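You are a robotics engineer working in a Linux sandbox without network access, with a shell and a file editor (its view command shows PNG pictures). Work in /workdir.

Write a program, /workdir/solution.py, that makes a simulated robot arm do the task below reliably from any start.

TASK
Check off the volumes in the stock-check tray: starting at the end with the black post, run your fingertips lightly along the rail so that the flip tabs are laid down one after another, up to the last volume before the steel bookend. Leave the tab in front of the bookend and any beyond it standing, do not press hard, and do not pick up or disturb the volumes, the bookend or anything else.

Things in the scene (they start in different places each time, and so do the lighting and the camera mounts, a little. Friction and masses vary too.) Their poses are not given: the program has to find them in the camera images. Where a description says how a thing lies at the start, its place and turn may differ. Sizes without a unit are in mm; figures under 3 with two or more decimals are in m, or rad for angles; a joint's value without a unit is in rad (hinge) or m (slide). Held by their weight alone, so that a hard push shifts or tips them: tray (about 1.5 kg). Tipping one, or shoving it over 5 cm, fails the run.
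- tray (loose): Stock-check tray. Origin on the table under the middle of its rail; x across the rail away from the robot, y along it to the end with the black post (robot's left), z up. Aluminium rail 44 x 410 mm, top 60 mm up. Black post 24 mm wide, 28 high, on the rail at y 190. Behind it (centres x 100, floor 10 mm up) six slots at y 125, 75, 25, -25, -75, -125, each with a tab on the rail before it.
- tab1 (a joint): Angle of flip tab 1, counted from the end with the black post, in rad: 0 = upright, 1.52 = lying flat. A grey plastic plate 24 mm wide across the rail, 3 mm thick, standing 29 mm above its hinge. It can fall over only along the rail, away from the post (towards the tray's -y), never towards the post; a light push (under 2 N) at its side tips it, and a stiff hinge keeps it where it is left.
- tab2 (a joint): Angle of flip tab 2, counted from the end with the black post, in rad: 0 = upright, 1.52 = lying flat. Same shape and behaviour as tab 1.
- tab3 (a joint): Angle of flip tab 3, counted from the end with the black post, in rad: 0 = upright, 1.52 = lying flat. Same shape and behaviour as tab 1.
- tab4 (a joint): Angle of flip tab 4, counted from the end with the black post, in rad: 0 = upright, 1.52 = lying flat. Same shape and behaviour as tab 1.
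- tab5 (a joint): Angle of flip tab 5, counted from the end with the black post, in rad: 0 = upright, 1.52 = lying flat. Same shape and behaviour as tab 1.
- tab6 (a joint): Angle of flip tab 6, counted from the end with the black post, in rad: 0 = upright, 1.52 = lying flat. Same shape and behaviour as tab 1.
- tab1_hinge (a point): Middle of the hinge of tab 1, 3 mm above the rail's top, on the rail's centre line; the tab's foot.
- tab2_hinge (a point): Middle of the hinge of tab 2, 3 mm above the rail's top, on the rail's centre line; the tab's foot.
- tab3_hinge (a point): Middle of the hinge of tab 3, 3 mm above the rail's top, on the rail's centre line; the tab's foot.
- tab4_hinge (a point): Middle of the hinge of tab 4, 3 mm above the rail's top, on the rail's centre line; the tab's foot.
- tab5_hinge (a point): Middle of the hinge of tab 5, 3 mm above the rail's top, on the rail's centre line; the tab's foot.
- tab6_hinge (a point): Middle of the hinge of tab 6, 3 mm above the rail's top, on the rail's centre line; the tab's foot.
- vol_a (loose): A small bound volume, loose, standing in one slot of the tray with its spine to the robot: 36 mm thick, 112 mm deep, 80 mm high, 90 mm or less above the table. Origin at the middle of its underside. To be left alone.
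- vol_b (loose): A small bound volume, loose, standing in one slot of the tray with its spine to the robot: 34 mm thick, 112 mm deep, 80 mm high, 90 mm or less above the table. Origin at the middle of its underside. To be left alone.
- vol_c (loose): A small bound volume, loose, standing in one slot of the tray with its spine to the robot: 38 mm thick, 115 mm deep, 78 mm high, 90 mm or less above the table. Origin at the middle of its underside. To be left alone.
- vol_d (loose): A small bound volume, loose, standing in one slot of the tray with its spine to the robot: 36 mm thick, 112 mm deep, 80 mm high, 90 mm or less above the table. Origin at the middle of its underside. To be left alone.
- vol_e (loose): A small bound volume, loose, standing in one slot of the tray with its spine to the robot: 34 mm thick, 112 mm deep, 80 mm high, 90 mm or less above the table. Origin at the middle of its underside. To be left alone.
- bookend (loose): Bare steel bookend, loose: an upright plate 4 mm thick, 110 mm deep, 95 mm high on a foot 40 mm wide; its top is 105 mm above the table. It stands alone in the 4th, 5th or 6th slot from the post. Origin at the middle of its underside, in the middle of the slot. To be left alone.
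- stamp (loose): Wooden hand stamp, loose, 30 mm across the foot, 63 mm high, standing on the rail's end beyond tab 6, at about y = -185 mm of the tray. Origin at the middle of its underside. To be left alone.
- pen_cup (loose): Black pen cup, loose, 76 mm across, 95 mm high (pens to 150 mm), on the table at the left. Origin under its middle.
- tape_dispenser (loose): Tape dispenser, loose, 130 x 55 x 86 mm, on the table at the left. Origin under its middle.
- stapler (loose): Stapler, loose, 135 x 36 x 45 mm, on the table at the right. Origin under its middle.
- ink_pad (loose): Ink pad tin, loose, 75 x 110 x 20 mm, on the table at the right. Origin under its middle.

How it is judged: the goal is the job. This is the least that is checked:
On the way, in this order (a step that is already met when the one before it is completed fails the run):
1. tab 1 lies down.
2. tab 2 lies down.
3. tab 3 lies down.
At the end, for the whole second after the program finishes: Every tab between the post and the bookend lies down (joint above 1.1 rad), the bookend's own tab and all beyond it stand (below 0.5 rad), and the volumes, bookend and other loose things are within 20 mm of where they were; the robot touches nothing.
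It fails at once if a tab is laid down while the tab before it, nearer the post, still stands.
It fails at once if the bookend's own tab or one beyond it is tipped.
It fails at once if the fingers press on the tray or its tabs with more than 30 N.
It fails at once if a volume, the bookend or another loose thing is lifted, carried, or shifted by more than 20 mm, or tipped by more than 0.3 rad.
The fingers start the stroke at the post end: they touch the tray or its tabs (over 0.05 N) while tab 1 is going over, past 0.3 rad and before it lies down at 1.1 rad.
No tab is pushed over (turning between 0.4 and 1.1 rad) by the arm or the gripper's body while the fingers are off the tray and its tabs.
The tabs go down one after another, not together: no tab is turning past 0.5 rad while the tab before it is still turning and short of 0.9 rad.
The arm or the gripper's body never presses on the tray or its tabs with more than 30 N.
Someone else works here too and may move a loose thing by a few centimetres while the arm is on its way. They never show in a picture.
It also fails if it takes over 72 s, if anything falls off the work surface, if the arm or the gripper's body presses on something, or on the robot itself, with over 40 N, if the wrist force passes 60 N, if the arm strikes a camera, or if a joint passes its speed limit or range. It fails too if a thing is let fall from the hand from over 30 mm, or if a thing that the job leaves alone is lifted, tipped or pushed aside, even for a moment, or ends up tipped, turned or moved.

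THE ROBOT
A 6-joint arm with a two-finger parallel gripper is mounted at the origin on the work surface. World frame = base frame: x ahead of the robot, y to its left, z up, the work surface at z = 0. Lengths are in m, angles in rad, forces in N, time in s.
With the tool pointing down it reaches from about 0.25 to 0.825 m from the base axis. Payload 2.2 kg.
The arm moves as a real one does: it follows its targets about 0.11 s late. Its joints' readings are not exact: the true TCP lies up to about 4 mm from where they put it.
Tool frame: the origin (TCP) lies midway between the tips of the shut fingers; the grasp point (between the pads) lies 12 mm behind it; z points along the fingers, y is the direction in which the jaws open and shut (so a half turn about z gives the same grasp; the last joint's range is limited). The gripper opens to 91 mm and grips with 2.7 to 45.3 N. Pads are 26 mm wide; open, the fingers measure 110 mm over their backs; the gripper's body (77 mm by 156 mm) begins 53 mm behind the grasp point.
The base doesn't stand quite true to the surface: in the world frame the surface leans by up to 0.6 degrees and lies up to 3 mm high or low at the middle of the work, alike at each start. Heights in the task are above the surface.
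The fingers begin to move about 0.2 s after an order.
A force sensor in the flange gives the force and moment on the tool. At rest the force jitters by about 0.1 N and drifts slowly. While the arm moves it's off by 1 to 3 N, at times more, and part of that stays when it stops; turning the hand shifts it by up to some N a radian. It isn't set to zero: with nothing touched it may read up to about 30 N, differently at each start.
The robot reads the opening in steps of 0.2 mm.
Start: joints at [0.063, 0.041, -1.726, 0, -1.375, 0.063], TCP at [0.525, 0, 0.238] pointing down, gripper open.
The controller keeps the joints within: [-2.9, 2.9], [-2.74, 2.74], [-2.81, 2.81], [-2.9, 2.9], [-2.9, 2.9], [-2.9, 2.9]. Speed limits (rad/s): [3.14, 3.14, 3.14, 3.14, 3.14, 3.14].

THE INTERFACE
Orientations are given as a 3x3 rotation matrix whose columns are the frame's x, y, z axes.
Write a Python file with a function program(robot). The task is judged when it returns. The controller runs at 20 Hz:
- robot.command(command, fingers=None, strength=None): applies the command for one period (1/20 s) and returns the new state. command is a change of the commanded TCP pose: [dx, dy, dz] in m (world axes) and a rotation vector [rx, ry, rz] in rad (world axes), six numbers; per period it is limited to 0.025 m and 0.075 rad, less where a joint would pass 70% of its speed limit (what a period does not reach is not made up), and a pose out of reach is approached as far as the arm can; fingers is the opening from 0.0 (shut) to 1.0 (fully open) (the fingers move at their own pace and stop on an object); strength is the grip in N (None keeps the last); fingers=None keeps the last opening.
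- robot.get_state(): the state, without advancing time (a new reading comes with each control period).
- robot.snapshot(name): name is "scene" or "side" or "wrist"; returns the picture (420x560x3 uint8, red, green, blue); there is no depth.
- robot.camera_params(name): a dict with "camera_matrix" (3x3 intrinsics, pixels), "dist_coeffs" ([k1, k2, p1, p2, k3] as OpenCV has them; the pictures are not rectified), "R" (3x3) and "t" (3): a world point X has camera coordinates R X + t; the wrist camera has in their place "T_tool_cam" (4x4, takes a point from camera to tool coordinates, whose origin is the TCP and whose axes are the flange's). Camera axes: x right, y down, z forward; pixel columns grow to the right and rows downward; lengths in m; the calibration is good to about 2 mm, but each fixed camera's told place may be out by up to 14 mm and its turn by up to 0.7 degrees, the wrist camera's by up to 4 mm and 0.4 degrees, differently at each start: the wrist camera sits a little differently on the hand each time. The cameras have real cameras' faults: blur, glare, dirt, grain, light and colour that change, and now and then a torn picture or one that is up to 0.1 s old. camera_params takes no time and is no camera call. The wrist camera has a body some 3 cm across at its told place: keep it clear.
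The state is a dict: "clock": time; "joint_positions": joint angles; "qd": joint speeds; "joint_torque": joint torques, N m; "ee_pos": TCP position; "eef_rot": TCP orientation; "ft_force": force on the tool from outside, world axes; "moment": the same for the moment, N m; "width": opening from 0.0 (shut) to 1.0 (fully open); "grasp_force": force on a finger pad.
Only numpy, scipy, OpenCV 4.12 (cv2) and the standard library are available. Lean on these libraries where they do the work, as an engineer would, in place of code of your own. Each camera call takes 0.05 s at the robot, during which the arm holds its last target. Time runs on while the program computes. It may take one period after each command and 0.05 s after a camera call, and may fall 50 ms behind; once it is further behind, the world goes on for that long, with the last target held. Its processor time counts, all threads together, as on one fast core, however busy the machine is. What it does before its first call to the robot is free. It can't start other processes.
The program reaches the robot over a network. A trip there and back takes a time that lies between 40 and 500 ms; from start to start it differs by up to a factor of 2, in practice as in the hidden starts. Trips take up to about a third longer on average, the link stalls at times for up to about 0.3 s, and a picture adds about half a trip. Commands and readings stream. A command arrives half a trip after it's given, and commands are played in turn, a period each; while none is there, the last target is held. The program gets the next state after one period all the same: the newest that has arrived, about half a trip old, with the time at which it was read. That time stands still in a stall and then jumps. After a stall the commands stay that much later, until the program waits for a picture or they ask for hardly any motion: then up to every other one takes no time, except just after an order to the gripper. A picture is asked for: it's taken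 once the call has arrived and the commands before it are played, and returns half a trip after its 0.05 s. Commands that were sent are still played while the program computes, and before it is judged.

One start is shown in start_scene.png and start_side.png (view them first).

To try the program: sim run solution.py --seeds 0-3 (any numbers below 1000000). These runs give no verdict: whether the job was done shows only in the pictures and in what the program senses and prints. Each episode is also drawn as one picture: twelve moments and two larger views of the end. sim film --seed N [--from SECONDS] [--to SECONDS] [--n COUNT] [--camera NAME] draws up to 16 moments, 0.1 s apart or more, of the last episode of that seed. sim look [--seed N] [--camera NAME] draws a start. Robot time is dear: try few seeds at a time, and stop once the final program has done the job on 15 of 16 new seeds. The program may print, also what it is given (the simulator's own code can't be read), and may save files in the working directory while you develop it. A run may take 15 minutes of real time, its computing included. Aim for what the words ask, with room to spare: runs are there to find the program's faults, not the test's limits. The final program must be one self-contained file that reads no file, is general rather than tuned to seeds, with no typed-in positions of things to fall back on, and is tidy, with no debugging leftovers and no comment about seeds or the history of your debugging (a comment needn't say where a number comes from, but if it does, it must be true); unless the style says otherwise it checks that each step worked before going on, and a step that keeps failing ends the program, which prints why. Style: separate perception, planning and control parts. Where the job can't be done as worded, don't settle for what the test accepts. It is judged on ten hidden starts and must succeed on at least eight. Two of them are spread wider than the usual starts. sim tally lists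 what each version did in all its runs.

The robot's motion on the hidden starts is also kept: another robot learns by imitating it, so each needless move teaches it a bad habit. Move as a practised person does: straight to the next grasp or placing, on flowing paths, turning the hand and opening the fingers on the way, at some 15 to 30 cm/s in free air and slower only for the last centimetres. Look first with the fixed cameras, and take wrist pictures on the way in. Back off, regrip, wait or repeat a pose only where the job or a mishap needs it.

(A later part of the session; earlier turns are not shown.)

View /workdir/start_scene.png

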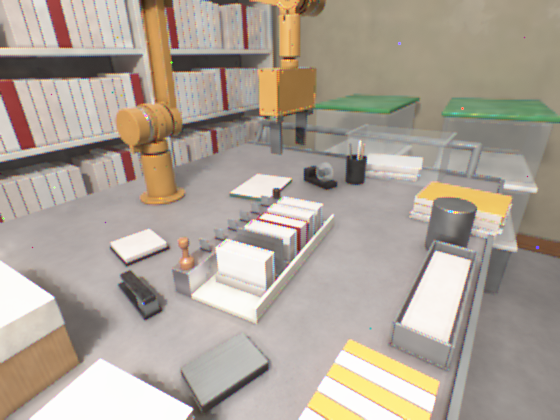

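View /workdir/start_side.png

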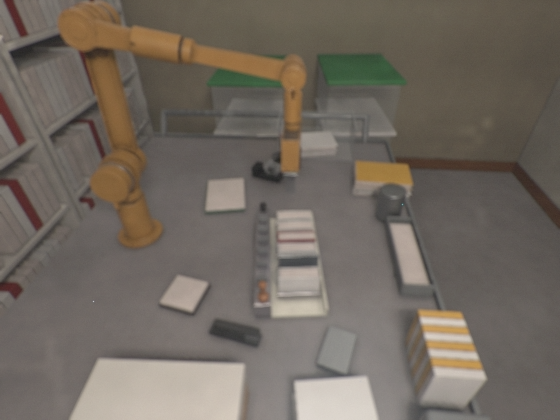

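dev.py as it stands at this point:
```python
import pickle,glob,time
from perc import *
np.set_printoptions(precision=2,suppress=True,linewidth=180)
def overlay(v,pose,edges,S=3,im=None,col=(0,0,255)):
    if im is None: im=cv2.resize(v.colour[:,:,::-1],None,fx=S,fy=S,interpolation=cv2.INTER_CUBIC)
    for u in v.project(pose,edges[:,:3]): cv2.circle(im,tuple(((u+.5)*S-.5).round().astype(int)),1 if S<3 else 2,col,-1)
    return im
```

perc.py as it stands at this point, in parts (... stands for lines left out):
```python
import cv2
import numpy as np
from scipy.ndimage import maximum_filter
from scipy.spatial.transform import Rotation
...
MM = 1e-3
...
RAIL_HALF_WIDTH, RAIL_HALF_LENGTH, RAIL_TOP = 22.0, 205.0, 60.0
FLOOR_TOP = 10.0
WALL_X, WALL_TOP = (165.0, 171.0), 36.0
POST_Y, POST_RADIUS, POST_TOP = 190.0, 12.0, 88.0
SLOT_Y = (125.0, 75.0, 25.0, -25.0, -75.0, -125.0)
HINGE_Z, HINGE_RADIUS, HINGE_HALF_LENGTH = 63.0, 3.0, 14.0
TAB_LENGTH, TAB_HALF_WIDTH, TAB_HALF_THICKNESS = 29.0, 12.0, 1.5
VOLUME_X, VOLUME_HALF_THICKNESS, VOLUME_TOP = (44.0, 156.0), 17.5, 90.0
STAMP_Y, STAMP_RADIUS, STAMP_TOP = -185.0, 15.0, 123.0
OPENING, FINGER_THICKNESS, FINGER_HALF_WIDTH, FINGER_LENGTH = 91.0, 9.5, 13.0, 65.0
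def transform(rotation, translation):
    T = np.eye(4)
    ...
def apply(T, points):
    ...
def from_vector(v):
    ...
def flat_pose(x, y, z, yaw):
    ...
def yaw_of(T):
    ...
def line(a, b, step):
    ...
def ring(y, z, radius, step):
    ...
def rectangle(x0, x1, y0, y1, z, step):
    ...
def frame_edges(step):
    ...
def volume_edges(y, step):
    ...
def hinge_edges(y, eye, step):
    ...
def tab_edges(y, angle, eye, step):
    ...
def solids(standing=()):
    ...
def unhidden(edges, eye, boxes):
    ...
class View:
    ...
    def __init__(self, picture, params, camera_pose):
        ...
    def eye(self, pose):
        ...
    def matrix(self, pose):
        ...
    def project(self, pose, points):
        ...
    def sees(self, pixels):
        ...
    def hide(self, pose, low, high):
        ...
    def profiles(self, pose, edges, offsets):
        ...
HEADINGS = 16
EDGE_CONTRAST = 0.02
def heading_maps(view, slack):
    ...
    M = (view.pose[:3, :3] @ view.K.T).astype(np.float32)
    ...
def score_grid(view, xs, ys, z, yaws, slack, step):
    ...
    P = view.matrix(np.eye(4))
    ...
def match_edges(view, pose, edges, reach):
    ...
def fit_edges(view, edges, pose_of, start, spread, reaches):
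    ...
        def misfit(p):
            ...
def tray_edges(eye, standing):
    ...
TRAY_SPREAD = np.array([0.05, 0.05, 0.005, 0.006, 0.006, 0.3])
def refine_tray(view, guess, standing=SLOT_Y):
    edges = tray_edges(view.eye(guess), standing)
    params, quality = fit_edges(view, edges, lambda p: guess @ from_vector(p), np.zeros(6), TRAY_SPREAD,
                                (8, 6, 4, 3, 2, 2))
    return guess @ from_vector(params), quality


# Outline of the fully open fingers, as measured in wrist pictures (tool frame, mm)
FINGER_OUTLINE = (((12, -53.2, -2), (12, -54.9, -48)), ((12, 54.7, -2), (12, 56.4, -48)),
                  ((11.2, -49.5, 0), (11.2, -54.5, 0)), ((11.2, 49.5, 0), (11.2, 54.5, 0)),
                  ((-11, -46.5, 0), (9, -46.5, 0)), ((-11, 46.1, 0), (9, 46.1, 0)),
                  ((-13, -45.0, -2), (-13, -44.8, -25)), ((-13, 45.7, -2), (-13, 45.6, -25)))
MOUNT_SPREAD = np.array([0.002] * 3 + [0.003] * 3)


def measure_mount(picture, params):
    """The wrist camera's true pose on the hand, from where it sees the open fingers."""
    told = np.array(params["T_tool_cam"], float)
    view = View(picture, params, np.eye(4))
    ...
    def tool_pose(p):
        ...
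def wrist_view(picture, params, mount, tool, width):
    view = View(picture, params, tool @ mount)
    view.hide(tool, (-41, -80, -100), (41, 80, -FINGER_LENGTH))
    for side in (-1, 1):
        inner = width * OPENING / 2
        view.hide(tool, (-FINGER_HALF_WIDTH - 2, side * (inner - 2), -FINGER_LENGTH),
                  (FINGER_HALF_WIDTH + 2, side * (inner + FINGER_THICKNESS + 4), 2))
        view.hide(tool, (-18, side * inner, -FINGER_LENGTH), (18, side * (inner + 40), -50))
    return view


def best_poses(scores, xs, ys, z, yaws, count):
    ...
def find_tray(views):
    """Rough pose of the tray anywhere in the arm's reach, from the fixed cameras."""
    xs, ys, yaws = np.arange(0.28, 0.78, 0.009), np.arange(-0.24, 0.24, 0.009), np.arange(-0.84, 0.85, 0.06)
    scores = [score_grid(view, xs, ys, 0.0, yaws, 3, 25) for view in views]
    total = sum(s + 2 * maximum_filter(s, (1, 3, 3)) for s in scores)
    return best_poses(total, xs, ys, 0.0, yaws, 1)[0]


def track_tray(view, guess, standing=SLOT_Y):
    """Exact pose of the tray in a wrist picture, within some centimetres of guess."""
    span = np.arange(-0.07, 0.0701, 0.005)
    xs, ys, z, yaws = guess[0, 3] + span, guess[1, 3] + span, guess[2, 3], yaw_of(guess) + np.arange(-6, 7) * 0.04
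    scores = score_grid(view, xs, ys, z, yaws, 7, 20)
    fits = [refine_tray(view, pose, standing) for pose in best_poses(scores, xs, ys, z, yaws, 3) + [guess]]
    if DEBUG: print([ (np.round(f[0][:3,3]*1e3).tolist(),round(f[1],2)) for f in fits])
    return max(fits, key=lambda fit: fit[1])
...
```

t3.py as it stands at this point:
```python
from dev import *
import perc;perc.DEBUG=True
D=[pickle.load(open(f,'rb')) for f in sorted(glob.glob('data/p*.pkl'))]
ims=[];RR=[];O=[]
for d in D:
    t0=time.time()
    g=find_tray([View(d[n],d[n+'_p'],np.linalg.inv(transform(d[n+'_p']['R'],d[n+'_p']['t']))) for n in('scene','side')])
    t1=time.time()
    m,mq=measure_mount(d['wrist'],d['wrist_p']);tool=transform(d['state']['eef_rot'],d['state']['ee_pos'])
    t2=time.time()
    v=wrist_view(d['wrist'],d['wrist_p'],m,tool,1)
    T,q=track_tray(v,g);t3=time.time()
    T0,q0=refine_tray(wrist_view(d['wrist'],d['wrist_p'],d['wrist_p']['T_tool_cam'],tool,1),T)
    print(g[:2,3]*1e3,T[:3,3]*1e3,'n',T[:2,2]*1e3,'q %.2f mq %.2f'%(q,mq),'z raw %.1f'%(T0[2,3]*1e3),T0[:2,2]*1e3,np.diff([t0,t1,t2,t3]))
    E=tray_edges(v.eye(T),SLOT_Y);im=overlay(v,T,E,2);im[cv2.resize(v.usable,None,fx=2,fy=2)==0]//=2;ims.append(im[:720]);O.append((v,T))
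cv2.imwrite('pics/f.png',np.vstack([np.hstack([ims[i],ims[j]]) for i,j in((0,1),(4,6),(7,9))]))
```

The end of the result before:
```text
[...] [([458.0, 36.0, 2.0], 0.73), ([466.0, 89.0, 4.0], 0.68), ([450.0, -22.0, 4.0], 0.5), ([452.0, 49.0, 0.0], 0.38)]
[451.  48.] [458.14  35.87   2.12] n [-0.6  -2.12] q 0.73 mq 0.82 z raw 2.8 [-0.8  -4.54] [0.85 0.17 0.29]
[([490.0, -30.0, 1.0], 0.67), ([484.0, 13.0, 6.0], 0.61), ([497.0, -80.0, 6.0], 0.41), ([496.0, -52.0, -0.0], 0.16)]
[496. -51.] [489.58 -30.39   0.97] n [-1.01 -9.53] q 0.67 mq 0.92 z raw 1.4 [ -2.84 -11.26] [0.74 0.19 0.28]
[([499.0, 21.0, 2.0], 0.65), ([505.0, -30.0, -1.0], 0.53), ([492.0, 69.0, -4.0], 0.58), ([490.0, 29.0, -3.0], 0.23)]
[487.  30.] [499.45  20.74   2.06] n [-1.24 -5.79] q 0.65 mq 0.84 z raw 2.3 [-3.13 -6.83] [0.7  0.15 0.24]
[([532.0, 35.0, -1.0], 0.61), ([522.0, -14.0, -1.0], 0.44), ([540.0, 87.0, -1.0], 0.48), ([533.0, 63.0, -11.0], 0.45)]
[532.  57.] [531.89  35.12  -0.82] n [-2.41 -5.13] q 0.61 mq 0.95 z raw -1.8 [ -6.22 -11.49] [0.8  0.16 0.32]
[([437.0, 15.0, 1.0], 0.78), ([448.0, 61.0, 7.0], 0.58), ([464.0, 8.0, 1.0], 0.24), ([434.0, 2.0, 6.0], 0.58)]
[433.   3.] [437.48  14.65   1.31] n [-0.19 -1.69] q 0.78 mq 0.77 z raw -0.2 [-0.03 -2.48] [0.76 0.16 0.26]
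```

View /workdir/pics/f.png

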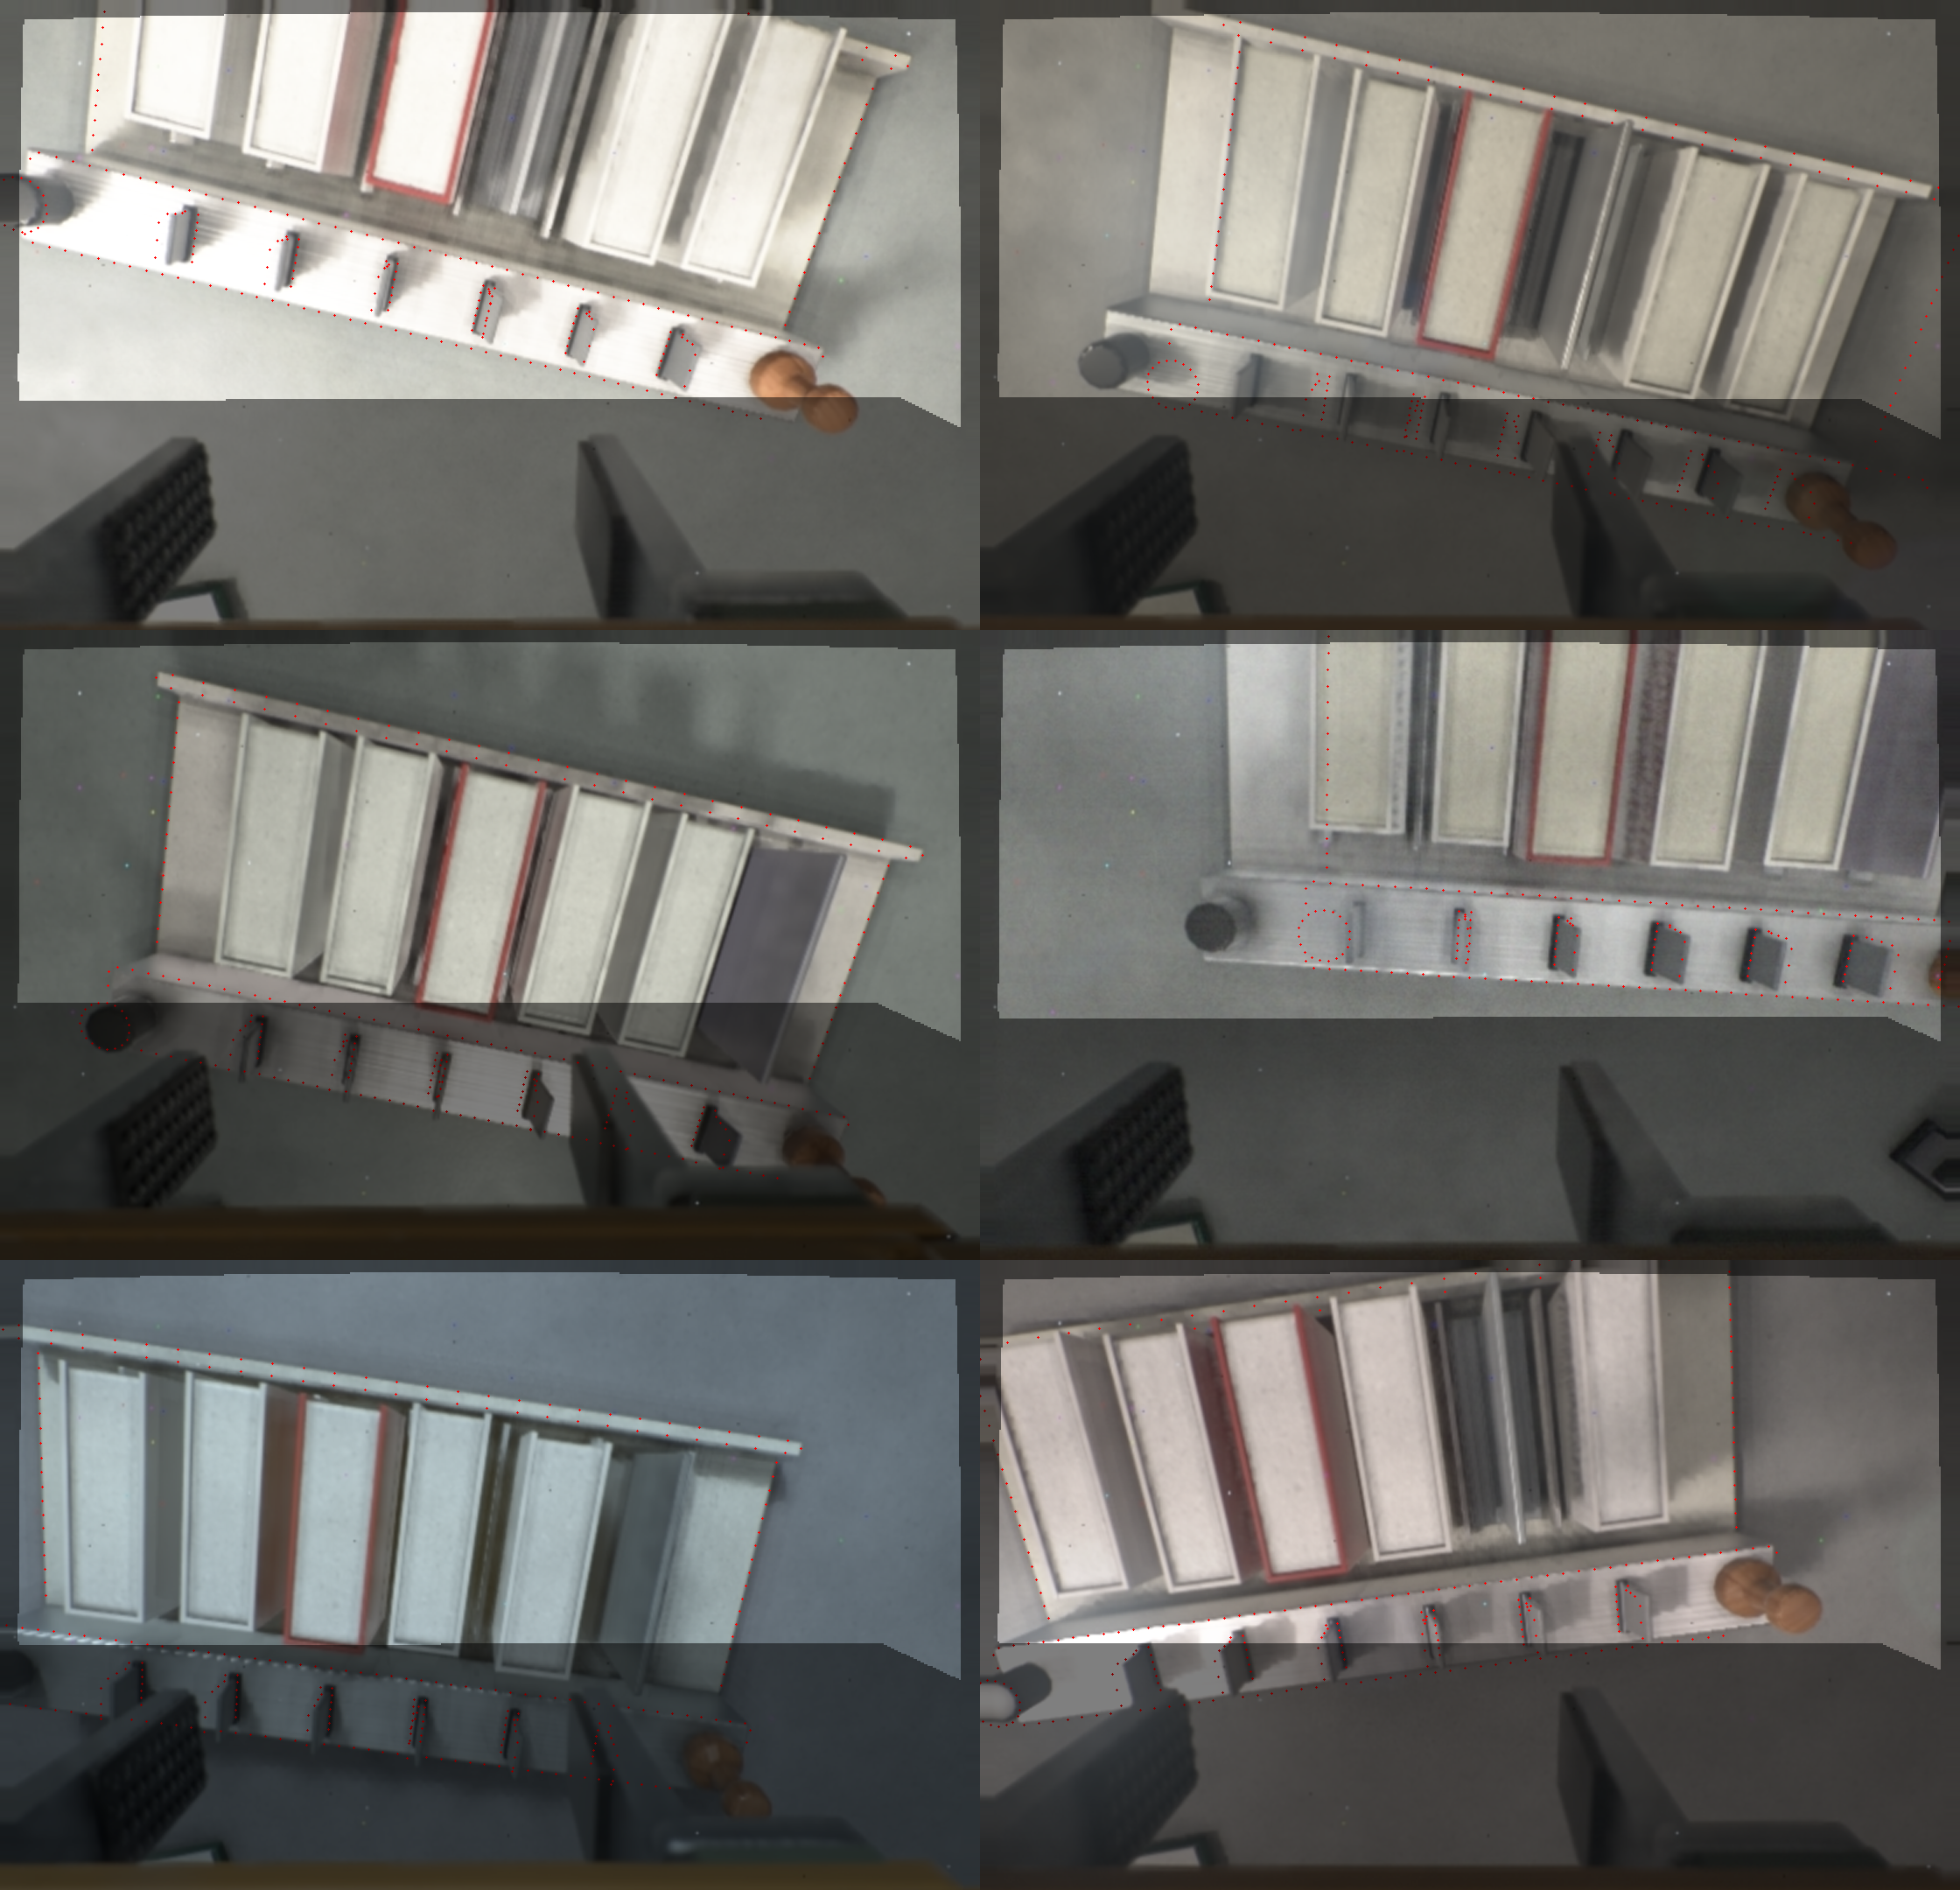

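```bash
cd /workdir; python3 - <<'E'
s=open('perc.py').read()
s=s.replace("    view.hide(tool, (-41, -80, -100), (41, 80, -FINGER_LENGTH))\n","    view.usable[HAND_ROW:] = 0\n")
s=s.replace("(-18, side * inner, -FINGER_LENGTH), (18, side * (inner + 40), -50))","(-14, side * inner, -FINGER_LENGTH), (14, side * (inner + 35), -55))")
s=s.replace("MOUNT_SPREAD = np","HAND_ROW = 340  # the gripper's body fills the wrist picture from this row down\nMOUNT_SPREAD = np")
a=s.index("def track_tray")
s=s[:a]+'''def patch(view, pose, x, y, z):
    """Log colours of a level patch of the tray (ranges in mm), where it is in view."""
    xs, ys = np.meshgrid(np.arange(*x, 2.0), np.arange(*y, 2.0))
    pixels = view.project(pose, np.column_stack([xs.ravel(), ys.ravel(), np.full(xs.size, z)]) * MM)
    u, v = pixels[view.sees(pixels)].round().astype(int).T
    return np.log(view.colour[v, u] + 20.0)


def post_darkness(view, pose):
    top = patch(view, pose, (-7, 8), (POST_Y - 7, POST_Y + 8), POST_TOP)
    rail = patch(view, pose, (-18, 19), (-150, 170), RAIL_TOP)
    return np.median(rail) - np.median(top) if len(top) > 15 and len(rail) else np.nan


def track_tray(view, guess, standing=SLOT_Y):
    """Exact pose of the tray in a wrist picture, within some centimetres of guess."""
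    span = np.arange(-0.07, 0.0701, 0.005)
    xs, ys, z, yaws = guess[0, 3] + span, guess[1, 3] + span, guess[2, 3], yaw_of(guess) + np.arange(-6, 7) * 0.04
    scores = score_grid(view, xs, ys, z, yaws, 7, 20)
    fits = [refine_tray(view, pose, standing) for pose in best_poses(scores, xs, ys, z, yaws, 1)]
    return max(fits, key=lambda fit: fit[1])


def slot_oddness(view, pose):
    """Per slot, how unlike a volume's top it looks; nan where it is out of view."""
    tops = [patch(view, pose, (54, 150), (y - 9, y + 10), VOLUME_TOP - 2) for y in SLOT_Y]
    seen = [len(top) > 60 for top in tops]
    pages = np.median([np.median(top, axis=0) for top, ok in zip(tops, seen) if ok], axis=0)
    return np.array([np.abs(top - pages).mean() if ok else np.nan for top, ok in zip(tops, seen)])
'''
open('perc.py','w').write(s)
E
cat > t3.py <<'E'
from dev import *
D=[pickle.load(open(f,'rb')) for f in sorted(glob.glob('data/p*.pkl'))]
ims=[];RR=[];O=[]
for d in D:
    F=[View(d[n],d[n+'_p'],np.linalg.inv(transform(d[n+'_p']['R'],d[n+'_p']['t']))) for n in('scene','side')]
    g=find_tray(F)
    m,mq=measure_mount(d['wrist'],d['wrist_p']);tool=transform(d['state']['eef_rot'],d['state']['ee_pos'])
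    v=wrist_view(d['wrist'],d['wrist_p'],m,tool,1)
    T,q=track_tray(v,g)
    print(g[:2,3]*1e3,T[:3,3]*1e3,'n',T[:2,2]*1e3,'q %.2f'%q,'post %.2f'%post_darkness(v,T),slot_oddness(v,T))
    E=tray_edges(v.eye(T),SLOT_Y);im=overlay(v,T,E,2);im[cv2.resize(v.usable,None,fx=2,fy=2)==0]//=2;ims.append(im[:720]);O.append((v,T))
cv2.imwrite('pics/f.png',np.vstack([np.hstack([ims[i],ims[j]]) for i,j in((0,1),(4,6),(7,9))]))
for k,(u,w) in {0:(355,184),2:(358,193),3:(385,205),4:(341,192),7:(331,187),9:(347,197)}.items():
    p=D[k]['scene_p'];r=p['R'].T@np.linalg.inv(p['camera_matrix'])@[u,w,1];c=-p['R'].T@p['t'];print('cup front',c-r*c[2]/r[2])
E
OMP_NUM_THREADS=1 python3 t3.py
cat > exp_tail.py <<'E'

import pickle, hashlib
def program(robot):
    L={'pics':[],'log':[]}
    def snap(n):
        im=robot.snapshot(n);s=robot.get_state();p=robot.camera_params(n);L['pics'].append((n,im,p,s));return im,p,s
    tool=lambda s:transform(s['eef_rot'],s['ee_pos'])
    F=[]
    for n in('scene','side'):
        im,p,s=snap(n);F.append(View(im,p,np.linalg.inv(transform(p['R'],p['t']))))
    im,p,s=snap('wrist');m,_=measure_mount(im,p)
    v=wrist_view(im,p,m,tool(s),1);T,q=track_tray(v,find_tray(F))
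    odd=slot_oddness(v,T);n=3+int(np.nanargmax(odd[3:])) if np.nanmax(odd[3:])>.2 else 5
    print('start',T[:3,3].round(4),round(yaw_of(T),3),q,odd.round(2),n)
    cur=[tool(s)]
    def cmd(d,tag=''):
        s=robot.command(d,fingers=0.0,strength=10);L['log'].append((tag,cur[0][:3,3].copy(),s));return s
    def move(p,dur,yaw,tag='',lin=False):
        R=flat_pose(0,0,0,yaw)[:3,:3]@np.diag([1,-1,-1.]);dr=Rotation.from_matrix(R@cur[0][:3,:3].T).as_rotvec();dp=p-cur[0][:3,3]
        t=np.linspace(0,1,int(dur*20)+1);u=10*t**3-15*t**4+6*t**5
        if lin:
            w=np.minimum(1,np.minimum(t,1-t)*dur/.25);u=np.cumsum(w)/w.sum()
        for d in np.diff(u):
            cur[0][:3,3]+=dp*d;cmd(np.r_[dp*d,dr*d],tag)
        cur[0][:3,:3]=R
    def hold(k):
        for _ in range(k): s=cmd(np.zeros(6),'hold')
        return s
    at=lambda x,y,z:apply(T,np.array([x,y,z])*MM)
    def look(tag,st=SLOT_Y):
        hold(5);im,p,s=snap('wrist');v=wrist_view(im,p,m,tool(s),s['width']);T2,q=track_tray(v,T,st)
        print(tag,T2[:3,3].round(4),round(yaw_of(T2),3),T2[:2,2].round(4),round(q,2),post_darkness(v,T2),'lag',(s['ee_pos']-cur[0][:3,3]).round(4),s['clock']);return T2
    def touch(tag):
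        f0=hold(6)['ft_force']
        for i in range(100):
            cur[0][2,3]-=.0002;s=cmd([0,0,-.0002,0,0,0],tag)
            if s['ft_force'][2]-f0[2]>2.5:break
        print(tag,apply(np.linalg.inv(T),s['ee_pos']).round(4),s['ee_pos'].round(4))
    move(at(0,155,112),1.4,yaw_of(T),'in');T=look('hover');y=yaw_of(T)
    move(at(0,155,112),.3,y);move(at(0,155,66),.7,y,'down')
    touch('t1');move(at(0,155,70),.4,y);look('low')
    e=SLOT_Y[n-1]-25
    move(at(0,e,70),(155-e)/70+.25,y,'stroke',True)
    move(at(0,e+4,112),.6,y,'up');move(at(-29,e,112),.5,y);move(at(-29,e,66),.7,y);touch('t2')
    move(at(-29,e,112),.5,y);move(at(-10,(125+e)/2+15,190),.9,y);look('end',SLOT_Y[n:])
    L['n']=n;h=hashlib.md5(L['pics'][0][1].tobytes()).hexdigest()[:6];print(h)
    pickle.dump(L,open('/workdir/data/e_%s.pkl'%h,'wb'))
E
cat perc.py exp_tail.py > exp.py; sim run exp.py --seeds 0-1
```

```text
[541.   3.] [546.11   1.94  -1.01] n [-2.67 -4.86] q 0.50 post 0.57 [0.02 0.02 0.01 0.51 0.02 0.05]
[478. -33.] [474.04 -32.68   0.6 ] n [-3.04 -7.59] q 0.49 post 0.33 [0.1  0.06 0.03 0.4  0.03 0.08]
[595.   3.] [589.27  13.27  -0.81] n [ 0.92 -0.99] q 0.65 post nan [0.01 0.02 0.01 0.01  nan  nan]
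[586. -24.] [581.82 -10.43   1.22] n [ -0.4  -12.83] q 0.55 post 0.61 [0.08 0.03 0.02 0.78 0.02 0.02]
[442. -15.] [452.98 -24.02  -2.69] n [ 0.38 -4.65] q 0.56 post 1.10 [0.08 0.02 0.02 0.03 0.02 0.65]
[550.  39.] [551.94  39.72  -0.01] n [-0.99 -4.2 ] q 0.58 post nan [0.01 0.02 0.01 0.03 0.67 0.04]
[541. -87.] [534.49 -95.97   1.58] n [-1.89 -1.8 ] q 0.45 post 0.73 [0.04 0.04 0.03 0.02 0.04 0.54]
[451.  48.] [458.16  35.03   1.35] n [-5.39 -8.93] q 0.70 post nan [0.02 0.02 0.01 0.02 0.02 0.64]
[496. -51.] [491.08 -30.79   0.32] n [-4.84 -9.06] q 0.67 post nan [0.01 0.03 0.02 0.03 0.04 0.4 ]
[487.  30.] [502.33  20.33   1.15] n [ -4.39 -12.96] q 0.58 post -0.40 [0.05 0.03 0.02 0.02 0.68 0.1 ]
[532.  57.] [531.94  35.07  -0.86] n [-1.81 -5.35] q 0.62 post nan [0.02 0.03 0.01 0.03 0.05 0.51]
[433.   3.] [437.6   14.09   0.84] n [-3.8 -6.3] q 0.63 post 0.80 [0.03 0.02 0.02 0.03 0.43 0.05]
cup front [0.53 0.52 0.  ]
cup front [0.57 0.45 0.  ]
cup front [ 0.7   0.32 -0.  ]
cup front [0.48 0.46 0.  ]
cup front [ 0.48  0.43 -0.  ]
cup front [0.53 0.47 0.  ]
seed 0: ran (16.57 s, 0.47 s of it while the program computed)
  peaks (forces smoothed over 0.04 s; joint_speed as a share of its limit): {'wrist_N': 12.46, 'joint_speed': 0.21}
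  printed:
    start [ 0.5461  0.0019 -0.001 ] -0.242 0.5025149521942281 [0.02 0.02 0.01 0.51 0.02 0.05] 3
    hover [ 0.5461  0.001  -0.0024] -0.238 [-0.0031 -0.0057] 0.58 0.35074020841891773 lag [ 0.0002 -0.      0.001 ] 3.4667
    t1 [0.0003 0.1552 0.0634] [0.5828 0.1514 0.0619]
    low [ 5.456e-01  1.000e-04 -5.000e-04] -0.229 [-0.0012 -0.0023] 0.47 -0.0377296111327432 lag [-0.0018 -0.0005 -0.0016] 7.0917
    t2 [-0.0287  0.0002  0.0632] [0.5181 0.0075 0.0607]
    end [ 0.5457  0.0022 -0.0019] -0.243 [-0.0016 -0.007 ] 0.58 0.36500548977064806 lag [0.0001 0.0002 0.0007] 15.0667
    7a2b2c
seed 1: ran (18.25 s, 0.43 s of it while the program computed)
  peaks (forces smoothed over 0.04 s; joint_speed as a share of its limit): {'wrist_N': 9.91, 'joint_speed': 0.14}
  printed:
    start [ 0.5893  0.0133 -0.0008] 0.214 0.6507146708664736 [0.01 0.02 0.01 0.01  nan  nan] 5
    hover [ 0.591   0.0125 -0.0009] 0.228 [ 0.0001 -0.0057] 0.59 0.12516314295400655 lag [ 0.0004 -0.0001  0.001 ] 3.3583
    t1 [0.0004 0.1547 0.062 ] [0.5564 0.1629 0.0619]
    low [0.5902 0.0124 0.0009] 0.222 [ 0.0003 -0.0097] 0.59 -0.21357410029805912 lag [-0.0016 -0.0009 -0.0016] 7.2583
    t2 [-0.0287 -0.1002  0.062 ] [ 0.5857 -0.092   0.0605]
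    end [0.5915 0.0134 0.0006] 0.222 [-0.0071 -0.0085] 0.71 nan lag [ 0.0001 -0.0004  0.0006] 16.8583
    366812
seed 0 drawn, picture: /workdir/pics/film_14_0.png
seed 1 drawn, picture: /workdir/pics/film_14_1.png
2 run
```

View /workdir/pics/film_14_0.png

```bash
cd /workdir; cat > t4.py <<'E'
from dev import *
ims=[]
for h in('7a2b2c','366812'):
    L=pickle.load(open('data/e_%s.pkl'%h,'rb'))
    ims.append(np.hstack([p[1][:,:,::-1] for p in L['pics'][3:]]))
    if h!='7a2b2c':continue
    f0=L['pics'][2][3]['ft_force']
    for tag,c,s in L['log']:
        if tag in('t1','stroke','down'):print(tag,round(s['clock'],2),c*1e3,s['ee_pos']*1e3,s['ft_force']-f0,round(s['width'],2))
cv2.imwrite('pics/f.png',np.vstack(ims))
E
python3 t4.py
```

View /workdir/pics/f.png

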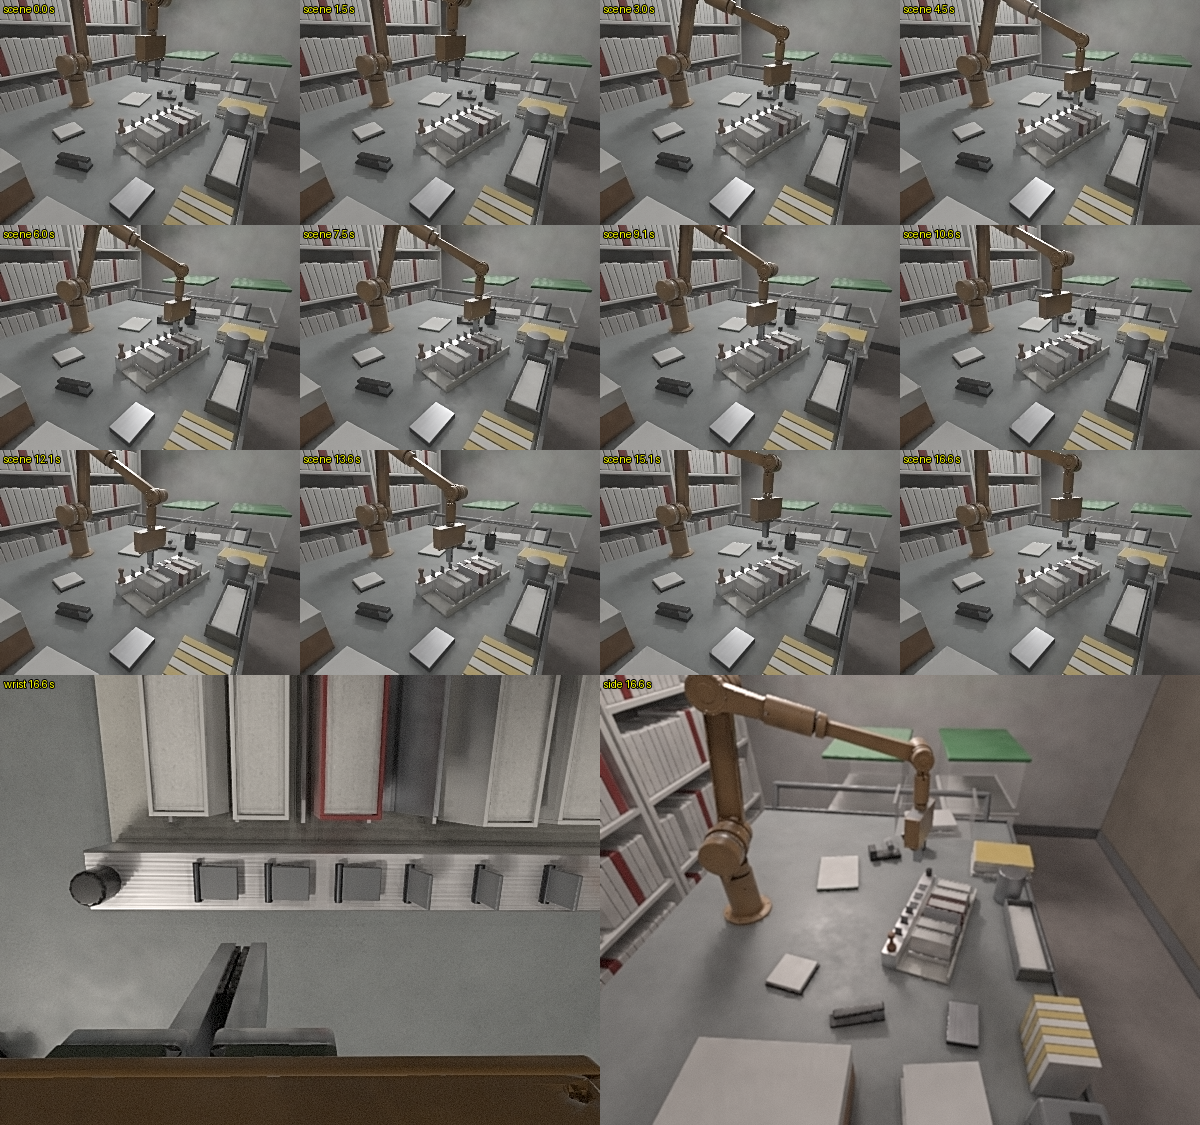

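```text
down 3.83 [582.32 150.96 110.39] [583.42 151.59 112.65] [ 0.93 -0.95 -0.48] 0.0
down 3.88 [582.32 150.96 109.47] [583.53 151.62 112.66] [ 1.37 -0.97 -0.5 ] 0.0
down 3.92 [582.33 150.97 107.34] [583.69 151.67 112.65] [ 0.97 -0.69 -0.61] 0.0
down 3.98 [582.34 150.99 103.88] [583.87 151.73 112.65] [ 1.26 -0.85 -0.28] 0.0
down 4.03 [582.36 151.02  99.21] [584.02 151.78 112.65] [ 1.01 -0.32 -0.28] 0.0
down 4.08 [582.37 151.05  93.62] [584.13 151.81 112.66] [ 1.05 -0.38 -0.12] 0.0
down 4.12 [582.39 151.08  87.54] [584.24 151.85 112.65] [ 1.08 -0.72 -0.21] 0.0
down 4.17 [582.41 151.12  81.46] [584.59 151.96 112.63] [ 1.01 -0.55  0.08] 0.0
down 4.2 [582.43 151.15  75.87] [584.88 152.06 112.43] [ 1.27 -0.53  0.41] 0.0
down 4.28 [582.44 151.18  71.2 ] [586.2  152.47 110.46] [ 1.94 -0.62  1.14] 0.0
down 4.32 [582.45 151.2   67.74] [586.44 152.55 107.65] [ 1.52 -0.13  0.37] 0.0
down 4.38 [582.46 151.21  65.61] [585.83 152.35 101.69] [0.84 0.41 0.44] 0.0
down 4.42 [582.46 151.21  64.69] [585.15 152.14  96.69] [0.65 0.2  0.31] 0.0
down 4.47 [582.46 151.21  64.54] [584.34 151.88  89.17] [ 1.94  0.6  -0.78] 0.0
t1 4.81 [582.46 151.21  64.34] [582.65 151.35  65.19] [ 1.16 -0.89 -0.4 ] 0.0
t1 4.88 [582.46 151.21  64.14] [582.82 151.41  65.18] [ 1.38 -0.77 -0.37] 0.0
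t1 4.92 [582.46 151.21  63.94] [582.87 151.42  65.2 ] [ 1.7  -0.27  0.01] 0.0
t1 4.97 [582.46 151.21  63.74] [582.88 151.42  65.2 ] [ 1.54 -0.5   0.  ] 0.0
t1 5.03 [582.46 151.21  63.54] [582.89 151.43  65.2 ] [ 1.18 -0.45 -0.41] 0.0
t1 5.08 [582.46 151.21  63.34] [582.88 151.42  65.19] [ 1.48 -0.72 -0.39] 0.0
t1 5.12 [582.46 151.21  63.14] [582.88 151.43  65.2 ] [ 1.26 -0.59 -0.16] 0.0
t1 5.17 [582.46 151.21  62.94] [582.88 151.43  65.2 ] [ 1.15 -0.65 -0.17] 0.0
t1 5.22 [582.46 151.21  62.74] [582.94 151.45  65.19] [ 1.44 -0.71 -0.39] 0.0
t1 5.26 [582.46 151.21  62.54] [583.19 151.52  65.2 ] [ 1.53 -0.87 -0.1 ] 0.0
t1 5.33 [582.46 151.21  62.34] [583.34 151.57  65.21] [ 1.57 -0.55 -0.55] 0.0
t1 5.38 [582.46 151.21  62.14] [583.42 151.6   65.2 ] [ 1.36 -0.25 -0.34] 0.0
t1 5.42 [582.46 151.21  61.94] [583.36 151.58  65.06] [ 1.34 -0.32 -0.53] 0.0
t1 5.47 [582.46 151.21  61.74] [582.95 151.45  64.45] [ 1.18 -0.63 -0.14] 0.0
t1 5.53 [582.46 151.21  61.54] [582.7  151.36  63.92] [ 1.43 -1.08 -0.18] 0.0
t1 5.58 [582.46 151.21  61.34] [582.62 151.34  63.53] [ 1.53 -0.51 -0.57] 0.0
t1 5.62 [582.46 151.21  61.14] [582.62 151.34  63.31] [ 1.16 -0.38  0.15] 0.0
t1 5.66 [582.46 151.21  60.94] [582.65 151.35  63.12] [ 1.78 -0.51 -0.29] 0.0
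t1 5.72 [582.46 151.21  60.74] [582.71 151.37  62.88] [ 1.72 -0.89  0.05] 0.0
t1 5.77 [582.46 151.21  60.54] [582.74 151.38  62.73] [ 1.63 -0.67 -0.42] 0.0
t1 5.83 [582.46 151.21  60.34] [582.76 151.39  62.51] [ 1.48 -0.63 -0.32] 0.0
t1 5.85 [582.46 151.21  60.14] [582.76 151.39  62.42] [ 1.56 -0.52 -0.33] 0.0
t1 5.92 [582.46 151.21  59.94] [582.78 151.39  62.12] [ 1.88 -0.49  0.05] 0.0
t1 5.97 [582.46 151.21  59.74] [582.79 151.39  61.95] [ 1.25 -0.6   1.51] 0.0
t1 6.03 [582.46 151.21  59.54] [582.79 151.39  61.94] [ 1.02 -0.57  2.38] 0.0
stroke 7.14 [582.28 150.5   68.53] [580.68 150.72  67.08] [ 1.1  -0.35 -0.33] 0.0
stroke 7.17 [581.95 149.13  68.53] [580.9  150.79  67.35] [ 0.94  0.09 -0.59] 0.0
stroke 7.24 [581.45 147.06  68.51] [581.65 151.03  68.1 ] [ 2.    0.02 -1.04] 0.0
stroke 7.29 [580.78 144.31  68.49] [582.06 151.16  68.54] [ 1.27 -0.23 -0.97] 0.0
stroke 7.34 [579.95 140.89  68.47] [582.31 151.24  68.82] [ 1.78 -0.98 -0.75] 0.0
stroke 7.39 [579.12 137.47  68.45] [582.42 151.28  68.98] [ 1.52 -0.65 -0.36] 0.0
stroke 7.44 [578.29 134.04  68.43] [582.52 151.17  69.22] [ 1.18 -0.27 -1.06] 0.0
stroke 7.49 [577.46 130.62  68.41] [582.87 150.5   69.81] [ 1.45  0.05 -0.24] 0.0
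stroke 7.53 [576.63 127.2   68.39] [583.37 149.52  70.62] [ 1.74  0.36 -0.67] 0.0
stroke 7.59 [575.8  123.78  68.36] [584.35 147.52  72.19] [ 1.55  0.14 -0.86] 0.0
stroke 7.62 [574.97 120.36  68.34] [584.66 145.87  73.03] [ 1.56  0.35 -1.05] 0.0
stroke 7.69 [574.14 116.94  68.32] [583.37 141.35  73.19] [1.47 0.43 0.19] 0.0
stroke 7.74 [573.31 113.51  68.3 ] [581.44 137.44  72.47] [ 1.32  0.4  -0.04] 0.0
stroke 7.79 [572.48 110.09  68.28] [579.75 133.58  71.62] [ 1.65  0.38 -0.29] 0.0
stroke 7.84 [571.65 106.67  68.25] [578.65 130.03  70.97] [2.58 2.42 1.56] 0.0
stroke 7.89 [570.82 103.25  68.23] [577.84 126.86  70.67] [ 2.69  2.92 -0.07] 0.0
stroke 7.94 [569.99  99.83  68.21] [576.77 123.41  70.43] [1.51 1.66 0.65] 0.0
stroke 7.99 [569.16  96.41  68.19] [575.65 119.77  70.17] [ 0.79 -0.02  0.05] 0.0
stroke 8.04 [568.33  92.99  68.17] [574.59 116.11  69.88] [ 1.64  0.9  -0.16] 0.0
stroke 8.08 [567.5   89.56  68.14] [573.75 113.09  69.64] [1.97 0.89 0.2 ] 0.0
stroke 8.14 [566.67  86.14  68.12] [572.66 108.93  69.39] [ 0.92 -0.09  0.33] 0.0
stroke 8.19 [565.84  82.72  68.1 ] [571.76 105.44  69.24] [1.58 0.6  0.42] 0.0
stroke 8.24 [565.01  79.3   68.08] [570.92 102.09  69.14] [ 1.4  -0.14  0.53] 0.0
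stroke 8.29 [564.18  75.88  68.06] [570.15  98.9   69.08] [ 2.05  0.02 -0.21] 0.0
stroke 8.34 [563.35  72.46  68.03] [569.38  95.65  69.04] [ 1.1  -0.69  0.92] 0.0
stroke 8.39 [562.52  69.03  68.01] [568.53  92.31  68.96] [ 1.18 -0.37  0.5 ] 0.0
stroke 8.43 [561.69  65.61  67.99] [567.88  89.55  68.94] [ 0.91 -0.9   0.04] 0.0
stroke 8.48 [560.86  62.19  67.97] [567.14  86.41  68.95] [ 1.64 -0.35  0.5 ] 0.0
stroke 8.53 [560.03  58.77  67.95] [566.37  83.21  68.95] [ 1.65  0.65 -0.77] 0.0
stroke 8.59 [559.2   55.35  67.93] [565.65  79.91  68.93] [ 2.13  3.45 -1.56] 0.0
stroke 8.64 [558.37  51.93  67.9 ] [564.89  76.69  69.05] [1.61 0.77 0.13] 0.0
stroke 8.69 [557.54  48.51  67.88] [563.99  73.1   69.12] [1.51 0.69 0.29] 0.0
stroke 8.73 [556.71  45.08  67.86] [563.23  70.04  69.08] [2.86 0.79 0.67] 0.0
stroke 8.79 [555.88  41.66  67.84] [562.15  65.77  68.94] [2.39 0.32 0.02] 0.0
stroke 8.84 [555.05  38.24  67.82] [561.24  62.18  68.82] [ 1.26  0.34 -0.2 ] 0.0
stroke 8.89 [554.22  34.82  67.79] [560.37  58.66  68.74] [ 1.17 -0.39 -0.03] 0.0
stroke 8.94 [553.39  31.4   67.77] [559.53  55.19  68.68] [ 0.67 -0.58 -0.27] 0.0
stroke 8.99 [552.56  27.98  67.75] [558.7   51.76  68.65] [ 1.31 -0.64  0.96] 0.0
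stroke 9.03 [551.73  24.55  67.73] [558.02  48.91  68.64] [ 1.52 -0.91  1.17] 0.0
stroke 9.09 [550.9   21.13  67.71] [557.03  44.93  68.59] [ 0.74 -0.64  0.27] 0.0
stroke 9.14 [550.07  17.71  67.68] [556.22  41.55  68.57] [2.09 0.06 0.43] 0.0
stroke 9.18 [549.24  14.29  67.66] [555.69  39.29  68.58] [ 1.55 -0.11  0.19] 0.0
stroke 9.24 [548.41  10.87  67.64] [554.63  34.78  68.59] [ 1.33 -0.2  -0.35] 0.0
stroke 9.29 [547.58   7.45  67.62] [553.97  31.91  68.68] [ 2.59  3.67 -2.05] 0.0
stroke 9.33 [546.91   4.69  67.6 ] [553.44  29.28  68.73] [ 2.75  2.61 -0.28] 0.0
stroke 9.39 [546.41   2.63  67.59] [552.42  25.16  68.77] [0.8  1.06 0.63] 0.0
stroke 9.44 [546.08   1.25  67.58] [551.49  21.49  68.72] [1.18 1.04 1.38] 0.0
stroke 9.45 [545.91   0.56  67.57] [551.33  20.88  68.7 ] [1.78 0.54 0.64] 0.0
stroke 9.54 [545.91   0.56  67.57] [549.64  14.26  68.51] [ 1.84  0.07 -0.86] 0.0
```

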